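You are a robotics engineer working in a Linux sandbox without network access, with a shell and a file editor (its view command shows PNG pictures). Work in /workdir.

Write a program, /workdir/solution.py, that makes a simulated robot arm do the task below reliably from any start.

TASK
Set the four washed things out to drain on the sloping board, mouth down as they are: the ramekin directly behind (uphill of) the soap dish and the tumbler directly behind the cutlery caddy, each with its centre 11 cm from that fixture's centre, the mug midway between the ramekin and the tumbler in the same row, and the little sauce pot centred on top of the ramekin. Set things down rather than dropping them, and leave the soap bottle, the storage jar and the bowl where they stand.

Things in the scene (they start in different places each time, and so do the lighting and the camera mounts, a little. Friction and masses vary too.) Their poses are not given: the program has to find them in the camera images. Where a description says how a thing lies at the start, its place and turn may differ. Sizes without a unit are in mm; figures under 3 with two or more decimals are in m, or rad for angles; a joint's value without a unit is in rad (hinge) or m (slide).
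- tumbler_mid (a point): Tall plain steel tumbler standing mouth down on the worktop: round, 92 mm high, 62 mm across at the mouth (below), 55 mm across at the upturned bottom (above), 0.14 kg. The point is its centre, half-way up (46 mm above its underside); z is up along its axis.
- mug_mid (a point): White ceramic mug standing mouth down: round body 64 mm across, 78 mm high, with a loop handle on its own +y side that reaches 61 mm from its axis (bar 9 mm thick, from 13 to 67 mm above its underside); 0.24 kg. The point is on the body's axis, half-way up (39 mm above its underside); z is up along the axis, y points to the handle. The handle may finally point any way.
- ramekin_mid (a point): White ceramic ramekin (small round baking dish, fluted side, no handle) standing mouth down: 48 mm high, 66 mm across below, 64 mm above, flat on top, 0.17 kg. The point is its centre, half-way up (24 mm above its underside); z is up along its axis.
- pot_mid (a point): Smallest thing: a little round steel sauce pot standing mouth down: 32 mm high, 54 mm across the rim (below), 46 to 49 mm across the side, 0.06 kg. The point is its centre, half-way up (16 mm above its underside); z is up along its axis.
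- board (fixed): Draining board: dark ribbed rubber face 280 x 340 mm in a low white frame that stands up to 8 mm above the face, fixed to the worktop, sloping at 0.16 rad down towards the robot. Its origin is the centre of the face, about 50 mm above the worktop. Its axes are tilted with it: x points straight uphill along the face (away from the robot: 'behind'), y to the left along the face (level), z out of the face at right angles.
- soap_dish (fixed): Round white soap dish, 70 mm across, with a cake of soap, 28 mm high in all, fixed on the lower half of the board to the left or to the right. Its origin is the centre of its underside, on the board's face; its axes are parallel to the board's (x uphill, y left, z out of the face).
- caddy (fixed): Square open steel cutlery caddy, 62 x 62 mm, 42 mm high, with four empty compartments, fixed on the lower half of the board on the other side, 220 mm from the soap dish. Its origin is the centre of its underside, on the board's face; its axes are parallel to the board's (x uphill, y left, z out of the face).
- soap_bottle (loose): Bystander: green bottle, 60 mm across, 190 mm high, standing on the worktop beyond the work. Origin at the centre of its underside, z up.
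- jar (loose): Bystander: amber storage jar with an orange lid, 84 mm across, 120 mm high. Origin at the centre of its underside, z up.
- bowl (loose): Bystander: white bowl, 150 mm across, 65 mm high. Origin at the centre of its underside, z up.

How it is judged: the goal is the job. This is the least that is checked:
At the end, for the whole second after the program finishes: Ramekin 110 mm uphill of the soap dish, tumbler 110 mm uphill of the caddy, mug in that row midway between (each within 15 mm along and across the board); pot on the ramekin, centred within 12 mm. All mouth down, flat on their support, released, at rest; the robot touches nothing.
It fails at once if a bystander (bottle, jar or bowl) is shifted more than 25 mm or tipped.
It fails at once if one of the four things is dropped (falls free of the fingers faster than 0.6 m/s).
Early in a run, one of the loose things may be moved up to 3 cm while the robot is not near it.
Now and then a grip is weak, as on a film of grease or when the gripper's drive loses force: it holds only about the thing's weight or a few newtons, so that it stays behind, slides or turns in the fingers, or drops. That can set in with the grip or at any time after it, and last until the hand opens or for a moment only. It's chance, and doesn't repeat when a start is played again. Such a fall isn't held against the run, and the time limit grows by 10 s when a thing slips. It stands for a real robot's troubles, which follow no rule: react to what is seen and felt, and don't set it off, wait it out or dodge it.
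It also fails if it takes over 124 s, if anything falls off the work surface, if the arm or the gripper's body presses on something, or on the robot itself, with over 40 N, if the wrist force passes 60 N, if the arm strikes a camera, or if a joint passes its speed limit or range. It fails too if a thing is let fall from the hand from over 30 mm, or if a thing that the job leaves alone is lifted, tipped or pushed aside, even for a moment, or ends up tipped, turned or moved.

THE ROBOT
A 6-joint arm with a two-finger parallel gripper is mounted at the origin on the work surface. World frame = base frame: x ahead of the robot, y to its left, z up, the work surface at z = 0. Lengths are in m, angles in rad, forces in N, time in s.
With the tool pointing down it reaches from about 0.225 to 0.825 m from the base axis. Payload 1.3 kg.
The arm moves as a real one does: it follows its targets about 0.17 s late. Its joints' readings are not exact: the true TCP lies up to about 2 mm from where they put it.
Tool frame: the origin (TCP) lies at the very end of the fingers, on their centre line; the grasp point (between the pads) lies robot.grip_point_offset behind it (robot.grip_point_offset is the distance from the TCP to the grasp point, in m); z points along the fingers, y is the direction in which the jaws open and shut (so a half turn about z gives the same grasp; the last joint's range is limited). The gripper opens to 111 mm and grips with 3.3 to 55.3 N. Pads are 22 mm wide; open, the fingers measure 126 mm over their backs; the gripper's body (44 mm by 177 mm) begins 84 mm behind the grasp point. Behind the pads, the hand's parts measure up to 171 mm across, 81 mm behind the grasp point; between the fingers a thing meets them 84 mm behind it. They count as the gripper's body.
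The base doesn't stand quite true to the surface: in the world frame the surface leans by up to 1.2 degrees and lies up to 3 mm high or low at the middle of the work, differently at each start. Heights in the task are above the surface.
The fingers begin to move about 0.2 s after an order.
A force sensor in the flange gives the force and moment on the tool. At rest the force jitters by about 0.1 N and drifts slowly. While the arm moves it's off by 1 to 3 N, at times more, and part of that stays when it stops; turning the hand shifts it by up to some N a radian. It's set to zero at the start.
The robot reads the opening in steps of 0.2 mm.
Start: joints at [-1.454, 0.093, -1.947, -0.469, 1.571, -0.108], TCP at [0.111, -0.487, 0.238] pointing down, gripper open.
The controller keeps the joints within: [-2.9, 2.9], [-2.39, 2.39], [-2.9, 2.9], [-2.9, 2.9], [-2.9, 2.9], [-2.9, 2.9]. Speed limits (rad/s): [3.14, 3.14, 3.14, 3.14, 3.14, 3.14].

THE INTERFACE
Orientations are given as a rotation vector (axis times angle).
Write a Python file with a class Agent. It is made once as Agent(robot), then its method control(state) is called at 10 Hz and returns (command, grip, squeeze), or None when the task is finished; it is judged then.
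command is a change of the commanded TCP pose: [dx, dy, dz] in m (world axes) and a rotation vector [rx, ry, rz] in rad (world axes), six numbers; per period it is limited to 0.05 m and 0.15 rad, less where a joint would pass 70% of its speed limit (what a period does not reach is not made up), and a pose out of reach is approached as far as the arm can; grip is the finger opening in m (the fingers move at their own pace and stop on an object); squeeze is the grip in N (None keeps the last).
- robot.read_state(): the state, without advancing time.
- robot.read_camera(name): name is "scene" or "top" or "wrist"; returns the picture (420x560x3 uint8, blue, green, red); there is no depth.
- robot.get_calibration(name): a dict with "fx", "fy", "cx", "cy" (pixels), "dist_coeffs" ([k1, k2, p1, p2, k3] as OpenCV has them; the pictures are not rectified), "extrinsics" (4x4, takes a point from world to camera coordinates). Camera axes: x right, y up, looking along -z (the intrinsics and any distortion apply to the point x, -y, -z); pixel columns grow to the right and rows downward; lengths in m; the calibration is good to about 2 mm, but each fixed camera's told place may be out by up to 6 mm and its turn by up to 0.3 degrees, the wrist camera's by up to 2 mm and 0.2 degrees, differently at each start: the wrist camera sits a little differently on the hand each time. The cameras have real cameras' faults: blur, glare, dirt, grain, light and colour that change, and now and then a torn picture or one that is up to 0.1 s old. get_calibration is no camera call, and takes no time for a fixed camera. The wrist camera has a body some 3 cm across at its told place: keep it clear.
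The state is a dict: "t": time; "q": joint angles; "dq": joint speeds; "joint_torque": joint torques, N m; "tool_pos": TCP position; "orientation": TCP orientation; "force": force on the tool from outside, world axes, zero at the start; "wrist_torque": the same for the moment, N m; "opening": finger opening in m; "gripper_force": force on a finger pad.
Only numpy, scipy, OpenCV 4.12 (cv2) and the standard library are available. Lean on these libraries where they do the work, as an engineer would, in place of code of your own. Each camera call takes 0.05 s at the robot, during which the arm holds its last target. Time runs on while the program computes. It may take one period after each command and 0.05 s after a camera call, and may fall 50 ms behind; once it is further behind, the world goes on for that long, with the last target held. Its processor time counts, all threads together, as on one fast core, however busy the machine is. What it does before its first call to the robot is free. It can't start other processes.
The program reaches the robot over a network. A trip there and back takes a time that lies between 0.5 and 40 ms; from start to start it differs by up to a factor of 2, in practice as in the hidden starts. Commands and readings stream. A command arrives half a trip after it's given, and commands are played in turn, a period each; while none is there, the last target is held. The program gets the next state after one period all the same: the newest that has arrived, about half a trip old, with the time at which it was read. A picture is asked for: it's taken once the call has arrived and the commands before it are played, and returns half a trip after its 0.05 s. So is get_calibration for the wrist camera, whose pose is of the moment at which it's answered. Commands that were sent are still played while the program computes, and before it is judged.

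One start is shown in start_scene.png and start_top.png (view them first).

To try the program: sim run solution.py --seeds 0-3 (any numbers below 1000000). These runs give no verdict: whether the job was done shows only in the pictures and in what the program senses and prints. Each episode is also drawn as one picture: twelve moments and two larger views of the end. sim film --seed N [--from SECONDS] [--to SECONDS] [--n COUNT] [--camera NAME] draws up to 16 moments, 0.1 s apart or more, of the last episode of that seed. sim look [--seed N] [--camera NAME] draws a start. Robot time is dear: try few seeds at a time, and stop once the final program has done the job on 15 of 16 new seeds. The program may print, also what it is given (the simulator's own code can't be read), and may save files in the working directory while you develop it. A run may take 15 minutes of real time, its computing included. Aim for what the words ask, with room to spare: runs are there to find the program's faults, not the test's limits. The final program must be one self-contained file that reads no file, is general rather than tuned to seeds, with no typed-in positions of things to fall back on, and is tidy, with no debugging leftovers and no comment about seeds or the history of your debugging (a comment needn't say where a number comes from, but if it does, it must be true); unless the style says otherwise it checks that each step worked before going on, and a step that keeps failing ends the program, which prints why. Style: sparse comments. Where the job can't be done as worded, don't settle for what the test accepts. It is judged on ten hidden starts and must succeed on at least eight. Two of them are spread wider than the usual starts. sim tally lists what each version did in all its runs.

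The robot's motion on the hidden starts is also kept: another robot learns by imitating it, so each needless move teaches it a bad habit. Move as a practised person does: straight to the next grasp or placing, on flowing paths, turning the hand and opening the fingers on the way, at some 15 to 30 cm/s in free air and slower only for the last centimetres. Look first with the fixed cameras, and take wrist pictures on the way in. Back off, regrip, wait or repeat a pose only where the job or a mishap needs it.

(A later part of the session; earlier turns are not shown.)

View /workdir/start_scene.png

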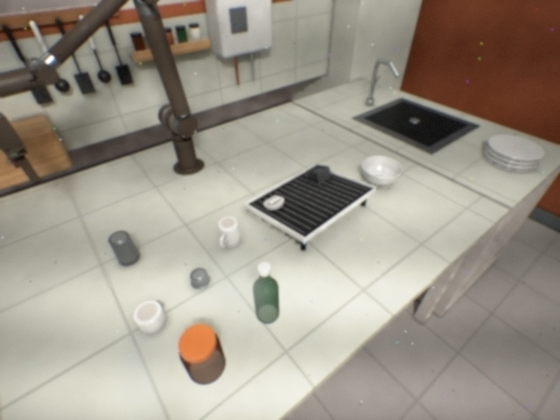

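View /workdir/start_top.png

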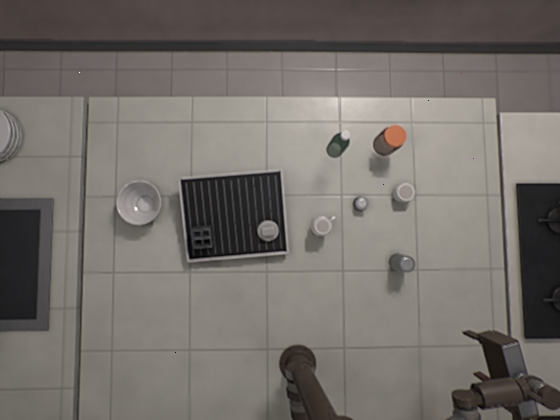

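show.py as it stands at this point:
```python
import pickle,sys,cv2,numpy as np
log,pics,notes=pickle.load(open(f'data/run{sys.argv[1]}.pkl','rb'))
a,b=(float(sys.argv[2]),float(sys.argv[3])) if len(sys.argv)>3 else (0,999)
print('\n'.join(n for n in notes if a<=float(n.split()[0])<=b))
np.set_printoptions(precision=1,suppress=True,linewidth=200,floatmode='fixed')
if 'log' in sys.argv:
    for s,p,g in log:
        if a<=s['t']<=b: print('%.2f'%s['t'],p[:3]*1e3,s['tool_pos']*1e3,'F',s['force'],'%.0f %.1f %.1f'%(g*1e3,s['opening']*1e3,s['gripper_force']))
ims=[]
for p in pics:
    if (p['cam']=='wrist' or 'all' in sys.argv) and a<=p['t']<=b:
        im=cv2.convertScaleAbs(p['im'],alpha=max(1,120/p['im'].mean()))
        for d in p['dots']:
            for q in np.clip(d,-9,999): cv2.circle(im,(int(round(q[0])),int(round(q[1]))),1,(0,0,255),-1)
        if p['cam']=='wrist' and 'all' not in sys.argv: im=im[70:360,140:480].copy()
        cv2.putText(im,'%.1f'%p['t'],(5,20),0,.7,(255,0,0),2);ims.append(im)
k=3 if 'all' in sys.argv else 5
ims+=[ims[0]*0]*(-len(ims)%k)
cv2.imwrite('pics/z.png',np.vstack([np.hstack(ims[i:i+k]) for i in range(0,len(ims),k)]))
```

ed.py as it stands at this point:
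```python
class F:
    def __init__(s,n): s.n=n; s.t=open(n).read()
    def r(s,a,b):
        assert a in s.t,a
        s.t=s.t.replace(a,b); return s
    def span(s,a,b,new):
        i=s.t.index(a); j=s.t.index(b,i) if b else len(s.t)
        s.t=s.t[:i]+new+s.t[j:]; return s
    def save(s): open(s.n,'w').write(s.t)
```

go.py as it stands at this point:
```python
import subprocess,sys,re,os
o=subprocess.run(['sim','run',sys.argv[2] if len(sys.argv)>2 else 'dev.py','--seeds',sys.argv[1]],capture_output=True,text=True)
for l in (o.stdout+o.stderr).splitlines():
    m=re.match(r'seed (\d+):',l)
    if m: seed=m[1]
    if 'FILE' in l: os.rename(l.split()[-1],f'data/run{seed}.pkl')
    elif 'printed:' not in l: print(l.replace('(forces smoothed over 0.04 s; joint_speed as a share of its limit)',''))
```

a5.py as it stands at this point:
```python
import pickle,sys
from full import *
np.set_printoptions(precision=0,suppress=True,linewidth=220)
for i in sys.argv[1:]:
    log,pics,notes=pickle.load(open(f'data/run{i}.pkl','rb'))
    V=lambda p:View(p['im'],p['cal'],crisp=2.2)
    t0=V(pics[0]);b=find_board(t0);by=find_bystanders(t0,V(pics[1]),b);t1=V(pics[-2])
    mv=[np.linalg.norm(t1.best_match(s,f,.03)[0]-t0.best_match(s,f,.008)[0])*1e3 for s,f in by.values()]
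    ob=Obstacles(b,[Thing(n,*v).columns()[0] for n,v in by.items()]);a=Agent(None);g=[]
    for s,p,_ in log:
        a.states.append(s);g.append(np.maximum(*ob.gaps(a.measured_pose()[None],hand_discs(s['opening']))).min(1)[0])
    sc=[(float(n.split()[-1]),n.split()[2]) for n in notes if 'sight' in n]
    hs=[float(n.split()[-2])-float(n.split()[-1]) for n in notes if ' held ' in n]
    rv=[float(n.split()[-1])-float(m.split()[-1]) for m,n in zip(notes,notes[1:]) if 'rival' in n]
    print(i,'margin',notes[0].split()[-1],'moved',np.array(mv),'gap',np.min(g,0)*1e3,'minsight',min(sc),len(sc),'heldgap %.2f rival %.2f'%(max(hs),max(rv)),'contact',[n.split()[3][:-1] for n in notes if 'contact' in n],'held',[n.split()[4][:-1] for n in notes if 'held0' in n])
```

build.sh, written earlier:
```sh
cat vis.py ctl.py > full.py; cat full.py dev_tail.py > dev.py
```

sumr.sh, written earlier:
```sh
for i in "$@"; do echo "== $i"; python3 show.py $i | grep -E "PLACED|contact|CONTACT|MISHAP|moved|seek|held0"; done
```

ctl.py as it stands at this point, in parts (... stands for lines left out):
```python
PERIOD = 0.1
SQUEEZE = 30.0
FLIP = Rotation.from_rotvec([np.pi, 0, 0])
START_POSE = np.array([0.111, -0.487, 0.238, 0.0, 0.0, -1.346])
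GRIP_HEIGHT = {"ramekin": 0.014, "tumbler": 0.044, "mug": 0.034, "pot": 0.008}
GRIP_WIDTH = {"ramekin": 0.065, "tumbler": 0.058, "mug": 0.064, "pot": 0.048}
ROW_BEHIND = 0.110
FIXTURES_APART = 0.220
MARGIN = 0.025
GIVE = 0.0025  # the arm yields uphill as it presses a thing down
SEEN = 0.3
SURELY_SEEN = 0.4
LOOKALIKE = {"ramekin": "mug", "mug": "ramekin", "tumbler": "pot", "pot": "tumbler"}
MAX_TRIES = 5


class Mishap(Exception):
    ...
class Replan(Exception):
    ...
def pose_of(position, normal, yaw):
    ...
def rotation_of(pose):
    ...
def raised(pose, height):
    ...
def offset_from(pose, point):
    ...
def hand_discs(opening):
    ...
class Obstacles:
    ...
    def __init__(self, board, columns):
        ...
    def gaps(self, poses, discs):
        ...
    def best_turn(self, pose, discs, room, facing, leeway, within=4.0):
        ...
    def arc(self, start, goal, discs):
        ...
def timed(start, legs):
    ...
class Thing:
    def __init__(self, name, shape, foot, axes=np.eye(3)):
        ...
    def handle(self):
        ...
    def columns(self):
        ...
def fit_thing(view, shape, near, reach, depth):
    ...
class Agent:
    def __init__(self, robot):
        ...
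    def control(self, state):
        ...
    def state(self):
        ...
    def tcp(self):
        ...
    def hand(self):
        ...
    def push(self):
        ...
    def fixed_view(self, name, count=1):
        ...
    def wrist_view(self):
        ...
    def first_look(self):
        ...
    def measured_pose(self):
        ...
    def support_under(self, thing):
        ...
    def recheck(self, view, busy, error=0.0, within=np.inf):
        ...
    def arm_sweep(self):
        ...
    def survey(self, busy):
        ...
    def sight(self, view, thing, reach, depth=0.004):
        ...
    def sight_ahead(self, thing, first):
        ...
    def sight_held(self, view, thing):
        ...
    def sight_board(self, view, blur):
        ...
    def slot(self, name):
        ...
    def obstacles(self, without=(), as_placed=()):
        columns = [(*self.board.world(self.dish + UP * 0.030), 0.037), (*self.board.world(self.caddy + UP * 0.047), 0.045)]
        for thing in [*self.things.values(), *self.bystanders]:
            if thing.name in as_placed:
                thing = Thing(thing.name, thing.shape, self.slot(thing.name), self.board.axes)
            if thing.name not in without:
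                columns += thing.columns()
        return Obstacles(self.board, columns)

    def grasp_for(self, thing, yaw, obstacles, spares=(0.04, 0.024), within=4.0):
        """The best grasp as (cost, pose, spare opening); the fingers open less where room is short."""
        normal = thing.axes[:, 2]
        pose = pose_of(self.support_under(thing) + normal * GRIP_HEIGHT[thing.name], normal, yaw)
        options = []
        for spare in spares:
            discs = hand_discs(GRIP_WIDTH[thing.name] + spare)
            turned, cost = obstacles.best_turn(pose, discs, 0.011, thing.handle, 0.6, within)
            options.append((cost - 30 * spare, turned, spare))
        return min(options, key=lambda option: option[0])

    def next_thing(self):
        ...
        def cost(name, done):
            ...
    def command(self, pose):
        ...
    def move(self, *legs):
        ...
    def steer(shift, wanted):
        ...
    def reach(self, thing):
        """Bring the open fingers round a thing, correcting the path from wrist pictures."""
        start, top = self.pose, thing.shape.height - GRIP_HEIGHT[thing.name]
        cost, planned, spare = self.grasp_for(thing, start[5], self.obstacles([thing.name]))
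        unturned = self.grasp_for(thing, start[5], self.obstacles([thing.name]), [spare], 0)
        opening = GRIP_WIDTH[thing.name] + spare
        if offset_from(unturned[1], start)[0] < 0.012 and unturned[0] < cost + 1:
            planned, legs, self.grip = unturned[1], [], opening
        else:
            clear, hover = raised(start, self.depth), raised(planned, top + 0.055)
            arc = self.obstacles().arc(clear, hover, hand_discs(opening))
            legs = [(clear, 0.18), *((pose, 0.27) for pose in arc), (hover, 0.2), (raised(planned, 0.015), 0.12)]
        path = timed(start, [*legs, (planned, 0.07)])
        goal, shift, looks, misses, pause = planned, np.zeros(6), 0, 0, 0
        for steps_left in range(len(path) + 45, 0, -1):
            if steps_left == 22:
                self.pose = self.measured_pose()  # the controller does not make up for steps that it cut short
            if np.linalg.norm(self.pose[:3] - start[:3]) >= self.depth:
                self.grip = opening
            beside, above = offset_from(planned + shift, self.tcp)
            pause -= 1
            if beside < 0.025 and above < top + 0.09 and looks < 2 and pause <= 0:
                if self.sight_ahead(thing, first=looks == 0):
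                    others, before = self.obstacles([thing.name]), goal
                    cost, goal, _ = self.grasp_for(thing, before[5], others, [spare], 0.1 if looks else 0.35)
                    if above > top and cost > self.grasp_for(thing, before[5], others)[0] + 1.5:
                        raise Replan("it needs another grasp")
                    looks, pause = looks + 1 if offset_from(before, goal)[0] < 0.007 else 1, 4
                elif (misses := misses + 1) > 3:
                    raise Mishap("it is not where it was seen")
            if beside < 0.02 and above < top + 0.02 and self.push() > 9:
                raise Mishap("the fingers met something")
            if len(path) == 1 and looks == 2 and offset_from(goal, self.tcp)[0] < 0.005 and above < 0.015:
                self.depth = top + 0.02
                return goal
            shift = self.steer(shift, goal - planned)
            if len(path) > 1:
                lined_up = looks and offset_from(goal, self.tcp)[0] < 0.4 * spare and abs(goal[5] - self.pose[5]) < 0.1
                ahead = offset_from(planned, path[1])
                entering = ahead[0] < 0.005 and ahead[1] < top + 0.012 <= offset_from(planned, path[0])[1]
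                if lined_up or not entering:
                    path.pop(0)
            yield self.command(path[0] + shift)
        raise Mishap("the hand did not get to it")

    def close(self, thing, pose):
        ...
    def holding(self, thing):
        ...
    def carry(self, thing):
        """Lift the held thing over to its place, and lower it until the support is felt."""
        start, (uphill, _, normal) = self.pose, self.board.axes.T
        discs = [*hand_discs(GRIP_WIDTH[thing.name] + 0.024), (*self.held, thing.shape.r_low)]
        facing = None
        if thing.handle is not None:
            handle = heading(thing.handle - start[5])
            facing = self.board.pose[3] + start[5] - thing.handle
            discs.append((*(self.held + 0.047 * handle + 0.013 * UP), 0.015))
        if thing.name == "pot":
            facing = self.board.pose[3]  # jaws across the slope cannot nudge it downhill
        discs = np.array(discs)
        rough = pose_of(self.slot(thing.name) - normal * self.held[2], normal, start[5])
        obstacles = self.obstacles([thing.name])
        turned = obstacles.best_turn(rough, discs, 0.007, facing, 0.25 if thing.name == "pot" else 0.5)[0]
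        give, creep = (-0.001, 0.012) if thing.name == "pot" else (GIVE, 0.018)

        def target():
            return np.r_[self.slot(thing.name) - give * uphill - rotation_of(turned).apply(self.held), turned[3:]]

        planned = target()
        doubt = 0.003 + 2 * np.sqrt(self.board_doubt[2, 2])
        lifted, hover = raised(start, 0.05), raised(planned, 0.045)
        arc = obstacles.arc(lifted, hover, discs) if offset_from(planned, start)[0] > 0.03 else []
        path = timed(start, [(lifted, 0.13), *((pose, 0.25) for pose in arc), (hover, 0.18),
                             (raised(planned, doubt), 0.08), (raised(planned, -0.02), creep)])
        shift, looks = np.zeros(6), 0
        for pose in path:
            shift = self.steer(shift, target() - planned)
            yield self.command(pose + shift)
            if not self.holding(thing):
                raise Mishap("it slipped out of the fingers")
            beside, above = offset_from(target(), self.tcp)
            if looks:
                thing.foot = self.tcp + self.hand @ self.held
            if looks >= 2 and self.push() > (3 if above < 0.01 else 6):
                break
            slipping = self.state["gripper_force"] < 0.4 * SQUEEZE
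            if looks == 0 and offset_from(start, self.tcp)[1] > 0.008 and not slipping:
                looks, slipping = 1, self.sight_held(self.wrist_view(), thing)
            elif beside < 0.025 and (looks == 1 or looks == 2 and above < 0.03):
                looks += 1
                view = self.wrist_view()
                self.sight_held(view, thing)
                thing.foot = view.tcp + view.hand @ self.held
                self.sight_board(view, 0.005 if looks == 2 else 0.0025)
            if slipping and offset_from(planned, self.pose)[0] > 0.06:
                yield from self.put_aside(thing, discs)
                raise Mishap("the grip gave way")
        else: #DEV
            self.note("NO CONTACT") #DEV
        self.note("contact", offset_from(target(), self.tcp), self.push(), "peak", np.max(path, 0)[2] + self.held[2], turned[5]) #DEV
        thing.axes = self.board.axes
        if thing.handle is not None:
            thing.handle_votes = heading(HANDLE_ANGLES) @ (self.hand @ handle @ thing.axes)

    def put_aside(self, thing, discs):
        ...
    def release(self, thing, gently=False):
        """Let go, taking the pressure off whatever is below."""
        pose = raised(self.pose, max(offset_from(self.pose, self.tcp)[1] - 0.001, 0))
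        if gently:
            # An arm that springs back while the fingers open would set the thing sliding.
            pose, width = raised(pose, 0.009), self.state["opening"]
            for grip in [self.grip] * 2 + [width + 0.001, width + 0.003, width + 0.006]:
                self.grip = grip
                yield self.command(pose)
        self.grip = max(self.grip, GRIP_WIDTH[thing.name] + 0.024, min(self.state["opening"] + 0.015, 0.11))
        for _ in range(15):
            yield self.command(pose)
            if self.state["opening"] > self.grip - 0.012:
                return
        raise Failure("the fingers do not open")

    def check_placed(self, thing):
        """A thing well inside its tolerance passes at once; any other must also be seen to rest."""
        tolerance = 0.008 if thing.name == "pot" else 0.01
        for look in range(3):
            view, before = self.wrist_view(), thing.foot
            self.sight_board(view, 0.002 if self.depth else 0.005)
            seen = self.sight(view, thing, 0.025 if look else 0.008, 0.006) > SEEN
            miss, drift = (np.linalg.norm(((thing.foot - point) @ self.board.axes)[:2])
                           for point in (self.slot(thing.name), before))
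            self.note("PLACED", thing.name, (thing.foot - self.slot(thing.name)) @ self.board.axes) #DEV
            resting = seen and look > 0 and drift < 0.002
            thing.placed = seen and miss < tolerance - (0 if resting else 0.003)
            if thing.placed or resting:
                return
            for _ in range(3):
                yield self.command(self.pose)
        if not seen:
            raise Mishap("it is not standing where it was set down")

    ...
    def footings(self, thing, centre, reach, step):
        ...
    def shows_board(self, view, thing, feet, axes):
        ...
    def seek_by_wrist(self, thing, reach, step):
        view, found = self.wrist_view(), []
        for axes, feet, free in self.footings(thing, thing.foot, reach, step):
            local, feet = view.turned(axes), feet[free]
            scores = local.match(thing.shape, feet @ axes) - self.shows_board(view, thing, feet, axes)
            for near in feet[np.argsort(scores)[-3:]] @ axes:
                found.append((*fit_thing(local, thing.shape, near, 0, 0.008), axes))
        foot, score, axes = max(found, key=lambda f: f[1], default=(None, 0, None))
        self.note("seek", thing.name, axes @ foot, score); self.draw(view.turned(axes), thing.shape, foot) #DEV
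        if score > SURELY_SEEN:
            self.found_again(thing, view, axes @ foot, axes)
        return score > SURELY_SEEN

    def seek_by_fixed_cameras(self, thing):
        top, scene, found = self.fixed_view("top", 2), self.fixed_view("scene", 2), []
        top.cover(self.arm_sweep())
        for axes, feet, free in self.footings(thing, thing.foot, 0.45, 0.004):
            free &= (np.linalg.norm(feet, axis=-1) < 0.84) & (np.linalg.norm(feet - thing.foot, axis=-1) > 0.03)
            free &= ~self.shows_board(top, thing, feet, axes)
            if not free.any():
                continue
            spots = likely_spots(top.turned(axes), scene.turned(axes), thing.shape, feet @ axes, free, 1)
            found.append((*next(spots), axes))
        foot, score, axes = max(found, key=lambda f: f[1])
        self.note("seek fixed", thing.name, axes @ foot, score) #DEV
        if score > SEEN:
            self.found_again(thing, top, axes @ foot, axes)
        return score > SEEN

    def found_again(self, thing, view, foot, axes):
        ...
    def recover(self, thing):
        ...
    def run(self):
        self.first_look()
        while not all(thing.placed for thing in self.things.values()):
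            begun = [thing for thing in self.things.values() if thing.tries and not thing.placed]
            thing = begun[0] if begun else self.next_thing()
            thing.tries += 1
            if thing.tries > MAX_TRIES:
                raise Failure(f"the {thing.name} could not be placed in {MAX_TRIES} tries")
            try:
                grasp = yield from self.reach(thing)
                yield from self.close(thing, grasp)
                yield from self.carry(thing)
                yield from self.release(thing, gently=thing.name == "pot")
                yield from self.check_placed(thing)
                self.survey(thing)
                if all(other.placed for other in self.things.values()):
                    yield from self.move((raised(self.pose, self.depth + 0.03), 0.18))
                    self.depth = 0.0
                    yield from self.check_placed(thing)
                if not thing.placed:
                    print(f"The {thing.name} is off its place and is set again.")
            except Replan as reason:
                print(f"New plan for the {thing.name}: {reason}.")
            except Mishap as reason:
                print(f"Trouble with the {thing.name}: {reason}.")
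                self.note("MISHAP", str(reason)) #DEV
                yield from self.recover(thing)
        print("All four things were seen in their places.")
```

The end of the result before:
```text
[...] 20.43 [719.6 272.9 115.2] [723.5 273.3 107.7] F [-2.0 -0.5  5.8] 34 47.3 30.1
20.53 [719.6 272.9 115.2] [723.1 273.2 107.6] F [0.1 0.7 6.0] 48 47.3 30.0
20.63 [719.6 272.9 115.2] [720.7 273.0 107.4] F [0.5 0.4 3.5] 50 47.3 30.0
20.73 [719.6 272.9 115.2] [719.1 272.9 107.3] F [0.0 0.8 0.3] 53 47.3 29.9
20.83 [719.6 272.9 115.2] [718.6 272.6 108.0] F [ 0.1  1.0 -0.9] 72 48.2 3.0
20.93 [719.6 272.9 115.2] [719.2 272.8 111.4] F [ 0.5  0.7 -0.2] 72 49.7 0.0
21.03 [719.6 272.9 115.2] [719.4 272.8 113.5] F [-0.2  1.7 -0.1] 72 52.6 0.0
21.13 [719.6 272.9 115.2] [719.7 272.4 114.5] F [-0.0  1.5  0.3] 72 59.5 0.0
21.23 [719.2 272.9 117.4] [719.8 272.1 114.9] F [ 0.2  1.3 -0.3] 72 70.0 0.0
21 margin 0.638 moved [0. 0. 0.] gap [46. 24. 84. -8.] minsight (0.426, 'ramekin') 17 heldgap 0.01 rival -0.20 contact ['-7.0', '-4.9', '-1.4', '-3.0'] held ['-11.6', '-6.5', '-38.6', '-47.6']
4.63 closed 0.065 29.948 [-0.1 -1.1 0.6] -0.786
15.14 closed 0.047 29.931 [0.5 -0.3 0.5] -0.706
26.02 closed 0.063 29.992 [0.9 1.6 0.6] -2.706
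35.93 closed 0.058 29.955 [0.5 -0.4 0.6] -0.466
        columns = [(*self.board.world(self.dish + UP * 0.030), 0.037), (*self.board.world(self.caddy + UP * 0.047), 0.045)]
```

```bash
cd /workdir; python3 show.py 20 18 34 | grep -v board
```

View /workdir/pics/z.png

```text
18.12 held pot [-1.2 1.0 -9.6] 0.506 0.506
18.52 held pot [-1.2 1.0 -9.6] 0.497 0.497
19.92 contact [1.5 -3.4] 3.611 peak 0.145 2.894
20.91 sight pot [640.2 239.7 103.7] d [-2.2 3.0 -3.0] 0.278
20.91 PLACED pot [2.5 0.2 -3.5]
21.31 sight pot [626.8 238.5 101.5] d [-15.7 1.9 -3.0] 0.368
21.31 PLACED pot [-13.2 2.0 -3.0]
21.70 sight pot [625.7 238.0 103.2] d [-0.8 -0.4 -1.0] 0.356
21.70 PLACED pot [-14.0 1.6 -1.0]
21.88 sight pot [626.5 237.9 102.4] d [0.6 -0.2 -2.0] 0.382
22.38 sight pot [629.0 239.0 101.8] d [2.4 1.1 -3.0] 0.363
25.27 closed 0.047 29.934 [0.5 -0.4 0.6] 1.534
25.36 sight pot [628.9 239.2 103.8] d [-0.4 0.2 -1.0] 0.447
25.36 held0 [0.6 0.4 -9.5]
26.05 held pot [-0.4 0.4 -11.5] 0.459 0.459
26.24 held pot [-0.4 0.4 -11.5] 0.514 0.514
28.34 held pot [-2.4 0.4 -15.5] 0.563 0.554
29.24 contact [2.4 -0.8] 5.015 peak 0.152 -0.066
30.23 sight pot [634.4 237.3 102.6] d [-9.0 0.6 -3.0] 0.408
30.23 PLACED pot [-5.5 0.8 -3.0]
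30.63 sight pot [626.7 236.3 101.4] d [-7.8 -1.0 -3.0] 0.620
30.63 PLACED pot [-13.3 -0.1 -3.0]
31.02 sight pot [626.9 236.1 101.5] d [0.2 -0.2 -3.0] 0.619
31.02 PLACED pot [-13.1 -0.3 -3.0]
31.20 sight pot [627.2 236.4 102.5] d [0.5 0.2 -2.0] 0.619
31.69 sight pot [627.0 236.8 102.5] d [-0.2 0.4 -2.0] 0.579
```

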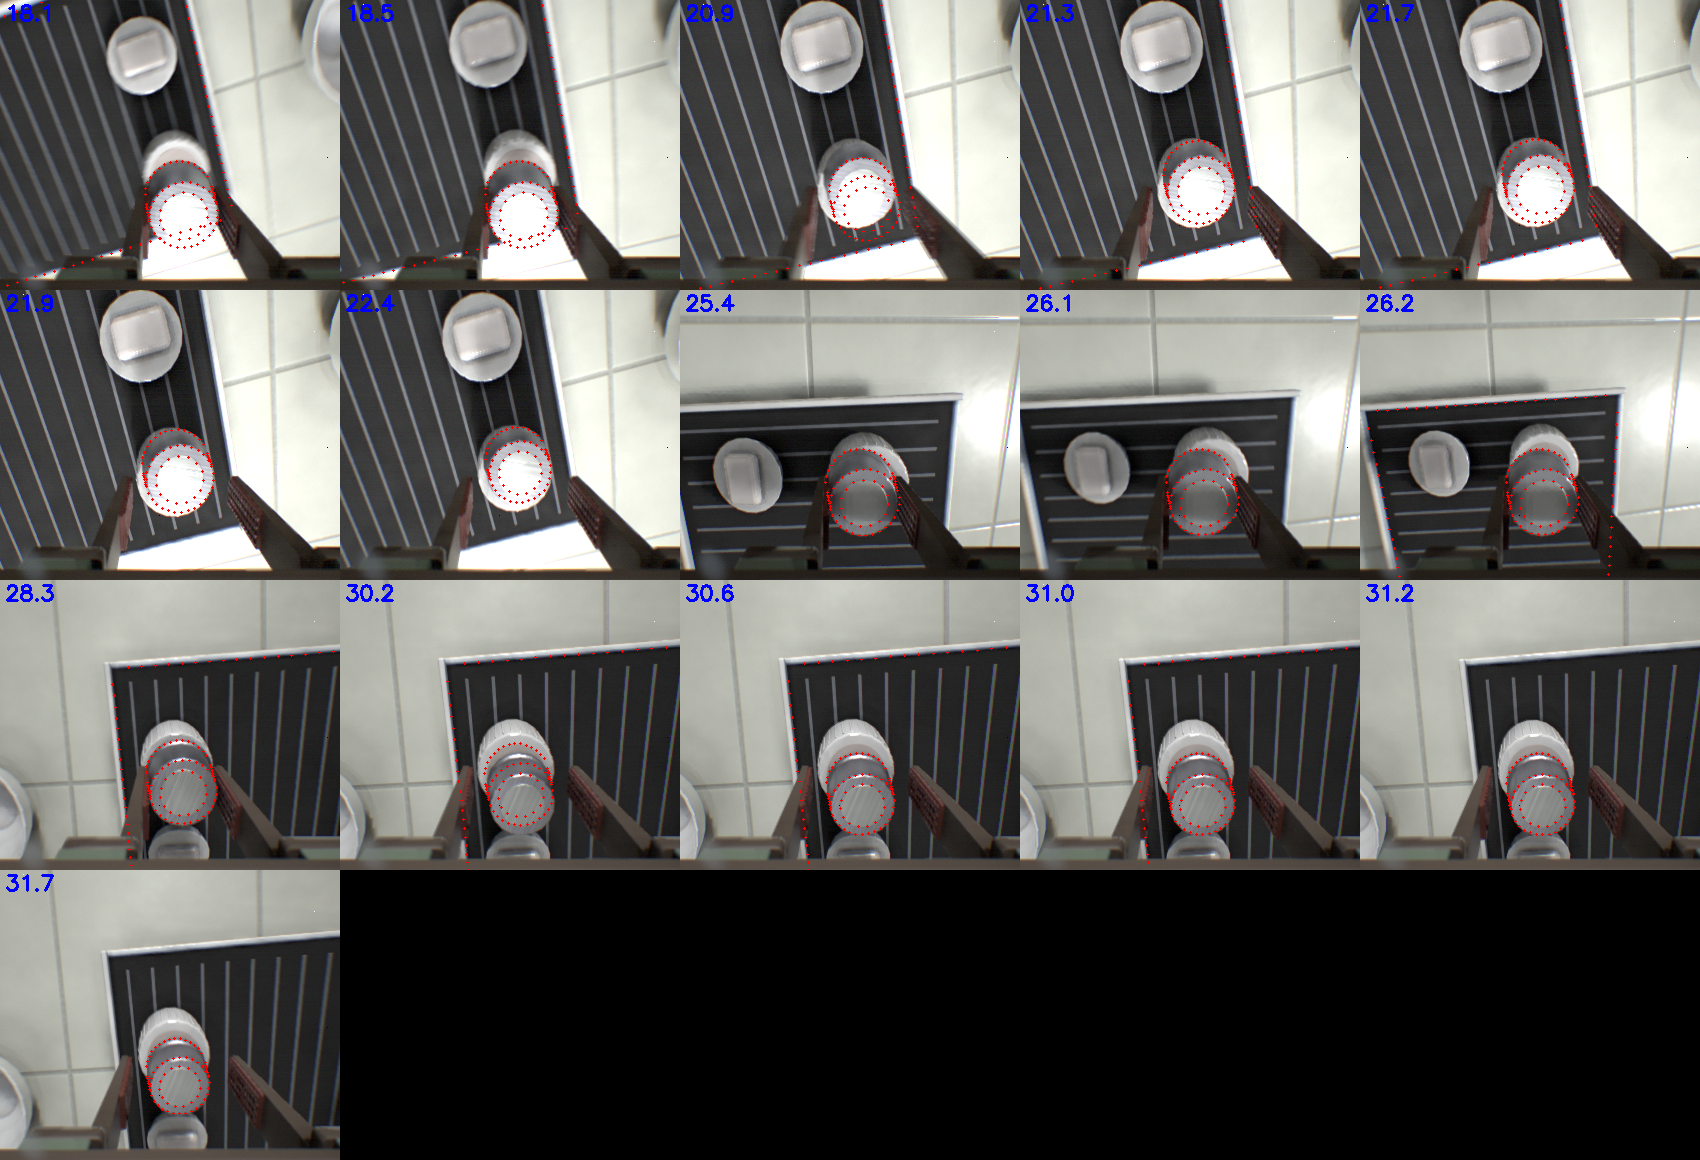

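```bash
cd /workdir; python3 - <<'E'
from ed import F
c=F('ctl.py')
c.r("raised(pose, 0.009)","raised(pose, 0.005)").r("# An arm that springs back while the fingers open would set the thing sliding.","# A jolt or the least fall would set it sliding: keep a light pressure and open slowly.")
c.r("0.025 if look else 0.008","0.03 if look else 0.02").r("(-0.001, 0.012) if","(-0.0015, 0.012) if")
c.r('''        obstacles = self.obstacles([thing.name])
        turned = obstacles.best_turn(rough, discs, 0.007, facing, 0.25 if thing.name == "pot" else 0.5)[0]
        give, creep = (-0.0015, 0.012) if thing.name == "pot" else (GIVE, 0.018)
''','''        if thing.name == "pot":
            # Jaws that open across the slope cannot nudge it downhill.
            turned = self.obstacles(["pot", "ramekin"]).best_turn(rough, discs, 0.007, self.board.pose[3], 0.2)[0]
            aim, creep = 0.0015 * uphill, 0.012
        else:
            # The arm yields uphill as it presses a thing down.
            turned = self.obstacles([thing.name]).best_turn(rough, discs, 0.007, facing, 0.5)[0]
            aim, creep = -0.0025 * uphill, 0.016
''').r('''        if thing.name == "pot":
            facing = self.board.pose[3]  # jaws across the slope cannot nudge it downhill
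''','').r("- give * uphill","+ aim").r("GIVE = 0.0025  # the arm yields uphill as it presses a thing down\n","")
c.r("arc = obstacles.arc(lifted,","arc = self.obstacles([thing.name]).arc(lifted,")
c.r("    def grasp_for",'''    def neighbours(self, thing):
        """The obstacles to grasping a thing: all but itself and what it is stacked with."""
        return self.obstacles([name for name, other in self.things.items()
                               if np.linalg.norm((other.foot - thing.foot)[:2]) < 0.04])

    def grasp_for''').r("start[5], self.obstacles([thing.name])","start[5], self.neighbours(thing)").r("others, before = self.obstacles([thing.name])","others, before = self.neighbours(thing)")
c.r("0.030), 0.037), (*self","0.030), 0.037),\n                   (*self")
c.r('''        foot, score, axes = max(found, key=lambda f: f[1])
''','''        foot, score, axes = max(found, key=lambda f: f[1], default=(None, 0, None))
''')
c.r('''            thing = begun[0] if begun else self.next_thing()
''','''            thing = begun[0] if begun else self.next_thing()
''')
c.save()
E
sh build.sh; python3 go.py 19-20 | grep -vE "drawn|All four"; python3 go.py 28-33 | grep -vE "drawn|All four"; sh sumr.sh 19 20 $(seq 28 33) | grep -E "==|MISHAP|seek|NO CON|PLACED pot";  python3 a5.py $(seq 28 33); python3 judge.py 19 20 $(seq 28 33); grep -v '#DEV' full.py > solution.py; sed -n '/^PERIOD/,$p' solution.py | sed -n '/# Moving/,$p'
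```

```text
seed 19: ran (44.35 s, 0.36 s of it while the program computed)
  peaks : {'wrist_N': 14.01, 'joint_speed': 0.38}
seed 20: ran (41.34 s, 0.74 s of it while the program computed)
  peaks : {'wrist_N': 11.21, 'joint_speed': 0.37}
2 run
seed 28: ran (40.42 s, 0.66 s of it while the program computed)
  peaks : {'wrist_N': 20.73, 'joint_speed': 0.33}
seed 29: ran (40.93 s, 0.67 s of it while the program computed)
  peaks : {'wrist_N': 15.91, 'joint_speed': 0.22}
seed 30: ran (40.88 s, 0.81 s of it while the program computed)
  peaks : {'wrist_N': 20.74, 'joint_speed': 0.29}
seed 31: ran (40.53 s, 0.76 s of it while the program computed)
  peaks : {'wrist_N': 10.81, 'joint_speed': 0.19}
    Trouble with the ramekin: the grip gave way.
seed 32: ran (40.5 s, 0.58 s of it while the program computed)
  peaks : {'wrist_N': 9.44, 'joint_speed': 0.26}
seed 33: ran (40.3 s, 0.84 s of it while the program computed)
  peaks : {'wrist_N': 16.2, 'joint_speed': 0.22}
6 run
== 19
21.87 PLACED pot [-1.3 -2.3 -0.0]
== 20
21.09 PLACED pot [0.4 -0.4 -1.0]
== 28
37.68 PLACED pot [1.5 0.3 -2.0]
38.85 PLACED pot [2.3 -0.0 -6.0]
== 29
38.18 PLACED pot [2.5 -1.4 3.0]
39.36 PLACED pot [1.0 -1.1 -4.0]
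== 30
28.94 PLACED pot [0.5 -0.9 -3.0]
== 31
22.76 MISHAP the grip gave way
23.33 seek ramekin [364.8 -360.2 -6.8] 0.639
37.81 PLACED pot [2.5 1.0 1.0]
38.98 PLACED pot [2.5 -0.3 -3.0]
== 32
21.30 PLACED pot [-3.6 1.2 3.0]
== 33
37.45 PLACED pot [1.7 -0.1 1.0]
38.62 PLACED pot [1.2 -0.4 -5.0]
28 margin 0.732 moved [0. 0. 0.] gap [23. 92. 97.  4.] minsight (0.446, 'mug') 17 heldgap 0.00 rival -0.13 contact ['2.1', '-1.7', '-0.6', '-3.3'] held ['-46.6', '-35.5', '-13.6', '-8.6']
29 margin 0.719 moved [2. 0. 0.] gap [35. 38. 65.  1.] minsight (0.301, 'mug') 17 heldgap 0.00 rival -0.12 contact ['-7.3', '-4.6', '1.8', '-0.5'] held ['-43.6', '-30.6', '-11.6', '-6.6']
30 margin 0.442 moved [0. 0. 0.] gap [69. 40. 73. -2.] minsight (0.328, 'mug') 17 heldgap 0.00 rival -0.24 contact ['-1.7', '-1.6', '-3.5', '-1.4'] held ['-12.6', '-38.5', '-9.6', '-46.6']
31 margin 0.258 moved [17.  0.  0.] gap [ 36. 112. 205.   8.] minsight (0.385, 'pot') 20 heldgap 0.24 rival -0.11 contact ['3.9', '-1.1', '-0.4', '-3.4'] held ['-48.6', '-35.7', '-16.5', '-16.5', '-8.7']
32 margin 0.503 moved [ 0.  0. 15.] gap [ 32.   9. 128.   5.] minsight (0.444, 'ramekin') 17 heldgap 0.00 rival -0.48 contact ['2.1', '1.6', '-3.0', '-2.6'] held ['-14.5', '-9.6', '-36.6', '-43.6']
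33 margin 0.523 moved [ 0.  0. 14.] gap [ 31.  37. 118.   1.] minsight (0.407, 'mug') 17 heldgap 0.00 rival -0.02 contact ['-2.4', '-6.0', '-0.1', '-3.6'] held ['-47.6', '-37.6', '-16.6', '-7.5']
19  | ram T(-3  6) W(-3  2) | mug T( 0  5) W(-1  4) | tum T( 6 -20) W(-3  3) | pot T(-4  2) W(-2  2) weak 
20  | ram T( 2 -2) W(-1  2) | mug T( 5  2) W( 2  5) | tum T( -  -) W( 2  4) | pot T( 2  9) W( 1  3) weak 
28  | ram T( -  -) W(-1  2) | mug T( -  -) W(-1  2) | tum T(-1  2) W(-3  4) | pot T( -  -) W( 2  1) weak 
29  | ram T( -  -) W(-2  1) | mug T( -  -) W(-0  6) | tum T( 0  1) W(-0  4) | pot T(20  0) W( 2  1) weak 
30  | ram T(-4  0) W( -  -) | mug T(-1  2) W(-1  2) | tum T( -  -) W(-3 -1) | pot T( 1  1) W( -  -) weak 
31  | ram T( -  -) W( 1 -2) | mug T( 3 -3) W( 1 -2) | tum T( 3  1) W( 1  1) | pot T( -  -) W( 4 -1) weak 
32  | ram T( 3  4) W( 2  5) | mug T( 3  7) W( 1  6) | tum T( -  -) W(-2  2) | pot T( 2 11) W(-1  0) weak 
33  | ram T(-16  3) W(-1 -1) | mug T( 6  3) W( 2  2) | tum T( 2  0) W( 1  1) | pot T( -  -) W(-0  2) weak 
    # Moving

    def command(self, pose):
        turn = (rotation_of(pose) * rotation_of(self.pose).inv()).as_rotvec()
        change, self.pose = np.r_[pose[:3] - self.pose[:3], turn], pose
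        return change, self.grip, SQUEEZE

    def move(self, *legs):
        for pose in timed(self.pose, legs):
            yield self.command(pose)

    @staticmethod
    def steer(shift, wanted):
        """Ease the correction that is added to a planned path towards the wanted one."""
        limit = np.array([0.01, 0.01, 0.015, 0.02, 0.02, 0.07])
        return shift + np.clip(0.7 * (wanted - shift), -limit, limit)

    def reach(self, thing):
        """Bring the open fingers round a thing, correcting the path from wrist pictures."""
        start, top = self.pose, thing.shape.height - GRIP_HEIGHT[thing.name]
        cost, planned, spare = self.grasp_for(thing, start[5], self.neighbours(thing))
        unturned = self.grasp_for(thing, start[5], self.neighbours(thing), [spare], 0)
        opening = GRIP_WIDTH[thing.name] + spare
        if offset_from(unturned[1], start)[0] < 0.012 and unturned[0] < cost + 1:
            planned, legs, self.grip = unturned[1], [], opening
        else:
            clear, hover = raised(start, self.depth), raised(planned, top + 0.055)
            arc = self.obstacles().arc(clear, hover, hand_discs(opening))
            legs = [(clear, 0.18), *((pose, 0.27) for pose in arc), (hover, 0.2), (raised(planned, 0.015), 0.12)]
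        path = timed(start, [*legs, (planned, 0.07)])
        goal, shift, looks, misses, pause = planned, np.zeros(6), 0, 0, 0
        for steps_left in range(len(path) + 45, 0, -1):
            if steps_left == 22:
                self.pose = self.measured_pose()  # the controller does not make up for steps that it cut short
            if np.linalg.norm(self.pose[:3] - start[:3]) >= self.depth:
                self.grip = opening
            beside, above = offset_from(planned + shift, self.tcp)
            pause -= 1
            if beside < 0.025 and above < top + 0.09 and looks < 2 and pause <= 0:
                if self.sight_ahead(thing, first=looks == 0):
                    others, before = self.neighbours(thing), goal
                    cost, goal, _ = self.grasp_for(thing, before[5], others, [spare], 0.1 if looks else 0.35)
                    if above > top and cost > self.grasp_for(thing, before[5], others)[0] + 1.5:
                        raise Replan("it needs another grasp")
                    looks, pause = looks + 1 if offset_from(before, goal)[0] < 0.007 else 1, 4
                elif (misses := misses + 1) > 3:
                    raise Mishap("it is not where it was seen")
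            if beside < 0.02 and above < top + 0.02 and self.push() > 9:
                raise Mishap("the fingers met something")
            if len(path) == 1 and looks == 2 and offset_from(goal, self.tcp)[0] < 0.005 and above < 0.015:
                self.depth = top + 0.02
                return goal
            shift = self.steer(shift, goal - planned)
            if len(path) > 1:
                lined_up = looks and offset_from(goal, self.tcp)[0] < 0.4 * spare and abs(goal[5] - self.pose[5]) < 0.1
                ahead = offset_from(planned, path[1])
                entering = ahead[0] < 0.005 and ahead[1] < top + 0.012 <= offset_from(planned, path[0])[1]
                if lined_up or not entering:
                    path.pop(0)
            yield self.command(path[0] + shift)
        raise Mishap("the hand did not get to it")

    def close(self, thing, pose):
        self.grip = GRIP_WIDTH[thing.name] - 0.014
        yield self.command(pose)
        self.survey(thing)
        for _ in range(10):
            yield self.command(pose)
            if self.state["gripper_force"] > 0.6 * SQUEEZE:
                break
        if abs(self.state["opening"] - GRIP_WIDTH[thing.name]) > 0.007:
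            raise Mishap("the fingers did not close on its sides")
        if self.state["gripper_force"] < 0.6 * SQUEEZE:
            raise Mishap("the grip is weak")
        view = self.wrist_view()
        thing.foot = thing.foot - view.hand[:, 1] * ((thing.foot - view.tcp) @ view.hand[:, 1])
        if self.sight(view, thing, 0.004, 0.012) > SEEN and thing.axes[2, 2] == 1:
            self.levels.append(thing.foot)
        self.held = (thing.foot - view.tcp) @ view.hand
        if abs(self.held[0]) > 0.01:
            raise Mishap("it is held off centre")
        if len(self.levels) <= 1:
            self.recheck(view, thing, within=0.25)

    def holding(self, thing):
        return self.state["opening"] > GRIP_WIDTH[thing.name] - 0.009

    def carry(self, thing):
        """Lift the held thing over to its place, and lower it until the support is felt."""
        start, (uphill, _, normal) = self.pose, self.board.axes.T
        discs = [*hand_discs(GRIP_WIDTH[thing.name] + 0.024), (*self.held, thing.shape.r_low)]
        facing = None
        if thing.handle is not None:
            handle = heading(thing.handle - start[5])
            facing = self.board.pose[3] + start[5] - thing.handle
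            discs.append((*(self.held + 0.047 * handle + 0.013 * UP), 0.015))
        discs = np.array(discs)
        rough = pose_of(self.slot(thing.name) - normal * self.held[2], normal, start[5])
        if thing.name == "pot":
            # Jaws that open across the slope cannot nudge it downhill.
            turned = self.obstacles(["pot", "ramekin"]).best_turn(rough, discs, 0.007, self.board.pose[3], 0.2)[0]
            aim, creep = 0.0015 * uphill, 0.012
        else:
            # The arm yields uphill as it presses a thing down.
            turned = self.obstacles([thing.name]).best_turn(rough, discs, 0.007, facing, 0.5)[0]
            aim, creep = -0.0025 * uphill, 0.016

        def target():
            return np.r_[self.slot(thing.name) + aim - rotation_of(turned).apply(self.held), turned[3:]]

        planned = target()
        doubt = 0.003 + 2 * np.sqrt(self.board_doubt[2, 2])
        lifted, hover = raised(start, 0.05), raised(planned, 0.045)
        arc = self.obstacles([thing.name]).arc(lifted, hover, discs) if offset_from(planned, start)[0] > 0.03 else []
        path = timed(start, [(lifted, 0.13), *((pose, 0.25) for pose in arc), (hover, 0.18),
                             (raised(planned, doubt), 0.08), (raised(planned, -0.02), creep)])
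        shift, looks = np.zeros(6), 0
        for pose in path:
            shift = self.steer(shift, target() - planned)
            yield self.command(pose + shift)
            if not self.holding(thing):
                raise Mishap("it slipped out of the fingers")
            beside, above = offset_from(target(), self.tcp)
            if looks:
                thing.foot = self.tcp + self.hand @ self.held
            if looks >= 2 and self.push() > (3 if above < 0.01 else 6):
                break
            slipping = self.state["gripper_force"] < 0.4 * SQUEEZE
            if looks == 0 and offset_from(start, self.tcp)[1] > 0.008 and not slipping:
                looks, slipping = 1, self.sight_held(self.wrist_view(), thing)
            elif beside < 0.025 and (looks == 1 or looks == 2 and above < 0.03):
                looks += 1
                view = self.wrist_view()
                self.sight_held(view, thing)
                thing.foot = view.tcp + view.hand @ self.held
                self.sight_board(view, 0.005 if looks == 2 else 0.0025)
            if slipping and offset_from(planned, self.pose)[0] > 0.06:
                yield from self.put_aside(thing, discs)
                raise Mishap("the grip gave way")
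        thing.axes = self.board.axes
        if thing.handle is not None:
            thing.handle_votes = heading(HANDLE_ANGLES) @ (self.hand @ handle @ thing.axes)

    def put_aside(self, thing, discs):
        """Bring a slipping thing down on the nearest free spot."""
        obstacles, options = self.obstacles([thing.name]), []
        for axes, feet, free in self.footings(thing, self.pose[:3], 0.16, 0.01):
            feet = feet[free & (np.abs(self.board.outside(feet)) > 0.05) & (np.linalg.norm(feet, axis=-1) < 0.78)]
            pose = pose_of(np.zeros(3), axes[:, 2], self.pose[5])
            poses = pose + np.pad(feet - rotation_of(pose).apply(self.held), ((0, 0), (0, 3)))
            if len(poses):
                options += list(poses[np.maximum(*obstacles.gaps(poses, discs))[..., :-1].min((1, 2)) > 0.012])
        if not options:
            raise Failure(f"there is no room to set the slipping {thing.name} down")
        goal = min(options, key=lambda pose: np.linalg.norm(pose[:2] - self.pose[:2]))
        over = np.r_[goal[:2], max(goal[2], self.pose[2]), goal[3:]]
        path = timed(self.pose, [(over, 0.18), (raised(goal, min(0.012, over[2] - goal[2])), 0.16), (goal, 0.05)])
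        for pose in path[1:] + [goal] * 5:
            yield self.command(pose)
            landed = np.linalg.norm(self.tcp - goal[:3]) + np.linalg.norm(pose - goal) < 0.006
            if landed or self.push() > 5 or not self.holding(thing):
                break
        thing.foot = self.tcp + self.hand @ self.held

    def release(self, thing, gently=False):
        """Let go, taking the pressure off whatever is below."""
        pose = raised(self.pose, max(offset_from(self.pose, self.tcp)[1] - 0.001, 0))
        if gently:
            # A jolt or the least fall would set it sliding: keep a light pressure and open slowly.
            pose, width = raised(pose, 0.005), self.state["opening"]
            for grip in [self.grip] * 2 + [width + 0.001, width + 0.003, width + 0.006]:
                self.grip = grip
                yield self.command(pose)
        self.grip = max(self.grip, GRIP_WIDTH[thing.name] + 0.024, min(self.state["opening"] + 0.015, 0.11))
        for _ in range(15):
            yield self.command(pose)
            if self.state["opening"] > self.grip - 0.012:
                return
        raise Failure("the fingers do not open")

    def check_placed(self, thing):
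        """A thing well inside its tolerance passes at once; any other must also be seen to rest."""
        tolerance = 0.008 if thing.name == "pot" else 0.01
        for look in range(3):
            view, before = self.wrist_view(), thing.foot
            self.sight_board(view, 0.002 if self.depth else 0.005)
            seen = self.sight(view, thing, 0.03 if look else 0.02, 0.006) > SEEN
            miss, drift = (np.linalg.norm(((thing.foot - point) @ self.board.axes)[:2])
                           for point in (self.slot(thing.name), before))
            resting = seen and look > 0 and drift < 0.002
            thing.placed = seen and miss < tolerance - (0 if resting else 0.003)
            if thing.placed or resting:
                return
            for _ in range(3):
                yield self.command(self.pose)
        if not seen:
            raise Mishap("it is not standing where it was set down")

    # Recovering

    def footings(self, thing, centre, reach, step):
        """For worktop and board in turn: the axes, a grid of feet and which of them are free."""
        span = np.arange(-reach, reach, step)
        taken = self.obstacles([thing.name]).columns
        flat = grid(centre[0] + span, centre[1] + span, np.mean([foot[2] for foot in self.levels] or [0]))
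        sloping = self.board.world(grid(span, span) + self.board.local(centre) * [1, 1, 0])
        for axes, feet, free in ((np.eye(3), flat, self.board.outside(flat) > 0.02),
                                 (self.board.axes, sloping, self.board.outside(sloping) < 0)):
            for x, y, _, radius in taken:
                free &= np.hypot(feet[..., 0] - x, feet[..., 1] - y) > radius
            if free.any():
                yield axes, feet, free

    def shows_board(self, view, thing, feet, axes):
        """For which feet the place of the thing's top is as dark as the bare board."""
        face = sample(view.grey, view.project(self.board.world(grid_about(np.zeros(3), 0.12, 0.01))))
        dark = np.percentile(face[face > 2], 30) if np.any(face > 2) else 0
        top = (thing.shape.height * UP + 0.015 * heading(np.arange(9) * 0.7)) @ axes.T
        return np.median(sample(view.grey, view.project(feet[..., None, :] + top)), -1) < dark + 0.3

    def seek_by_wrist(self, thing, reach, step):
        view, found = self.wrist_view(), []
        for axes, feet, free in self.footings(thing, thing.foot, reach, step):
            local, feet = view.turned(axes), feet[free]
            scores = local.match(thing.shape, feet @ axes) - self.shows_board(view, thing, feet, axes)
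            for near in feet[np.argsort(scores)[-3:]] @ axes:
                found.append((*fit_thing(local, thing.shape, near, 0, 0.008), axes))
        foot, score, axes = max(found, key=lambda f: f[1], default=(None, 0, None))
        if score > SURELY_SEEN:
            self.found_again(thing, view, axes @ foot, axes)
        return score > SURELY_SEEN

    def seek_by_fixed_cameras(self, thing):
        top, scene, found = self.fixed_view("top", 2), self.fixed_view("scene", 2), []
        top.cover(self.arm_sweep())
        for axes, feet, free in self.footings(thing, thing.foot, 0.45, 0.004):
            free &= (np.linalg.norm(feet, axis=-1) < 0.84) & (np.linalg.norm(feet - thing.foot, axis=-1) > 0.03)
            free &= ~self.shows_board(top, thing, feet, axes)
            if not free.any():
                continue
            spots = likely_spots(top.turned(axes), scene.turned(axes), thing.shape, feet @ axes, free, 1)
            found.append((*next(spots), axes))
        foot, score, axes = max(found, key=lambda f: f[1], default=(None, 0, None))
        if score > SEEN:
            self.found_again(thing, top, axes @ foot, axes)
        return score > SEEN

    def found_again(self, thing, view, foot, axes):
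        if thing.name == "mug" and np.linalg.norm(foot - thing.foot) > 0.015:
            thing.handle_votes = 0.1 * thing.handle_votes + view.turned(axes).handle_votes(foot @ axes)
        thing.foot, thing.axes = foot, axes

    def recover(self, thing):
        """Open the hand and find the thing again, backing off only as far as that needs."""
        yield from self.release(thing)
        self.depth = np.clip(offset_from(self.pose, thing.foot)[1] + thing.shape.height + 0.02, 0, 0.1)
        if self.seek_by_wrist(thing, 0.1, 0.002):
            return
        clear = raised(self.pose, self.depth)
        lookout = np.r_[clear[:2], max(clear[2], 0.22), 0, 0, clear[5]]
        self.depth = 0.0
        yield from self.move((clear, 0.18), (lookout, 0.22))
        for _ in range(2):
            yield self.command(lookout)
        if self.seek_by_wrist(thing, 0.28, 0.003):
            return
        yield from self.move((START_POSE, 0.28))
        if not self.seek_by_fixed_cameras(thing):
            raise Failure(f"the {thing.name} is not standing mouth down anywhere in sight")

    def run(self):
        self.first_look()
        while not all(thing.placed for thing in self.things.values()):
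            begun = [thing for thing in self.things.values() if thing.tries and not thing.placed]
            thing = begun[0] if begun else self.next_thing()
            thing.tries += 1
            if thing.tries > MAX_TRIES:
                raise Failure(f"the {thing.name} could not be placed in {MAX_TRIES} tries")
            try:
                grasp = yield from self.reach(thing)
                yield from self.close(thing, grasp)
                yield from self.carry(thing)
                yield from self.release(thing, gently=thing.name == "pot")
                yield from self.check_placed(thing)
                self.survey(thing)
                if all(other.placed for other in self.things.values()):
                    yield from self.move((raised(self.pose, self.depth + 0.03), 0.18))
                    self.depth = 0.0
                    yield from self.check_placed(thing)
                if not thing.placed:
                    print(f"The {thing.name} is off its place and is set again.")
            except Replan as reason:
                print(f"New plan for the {thing.name}: {reason}.")
            except Mishap as reason:
                print(f"Trouble with the {thing.name}: {reason}.")
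                yield from self.recover(thing)
        print("All four things were seen in their places.")
```

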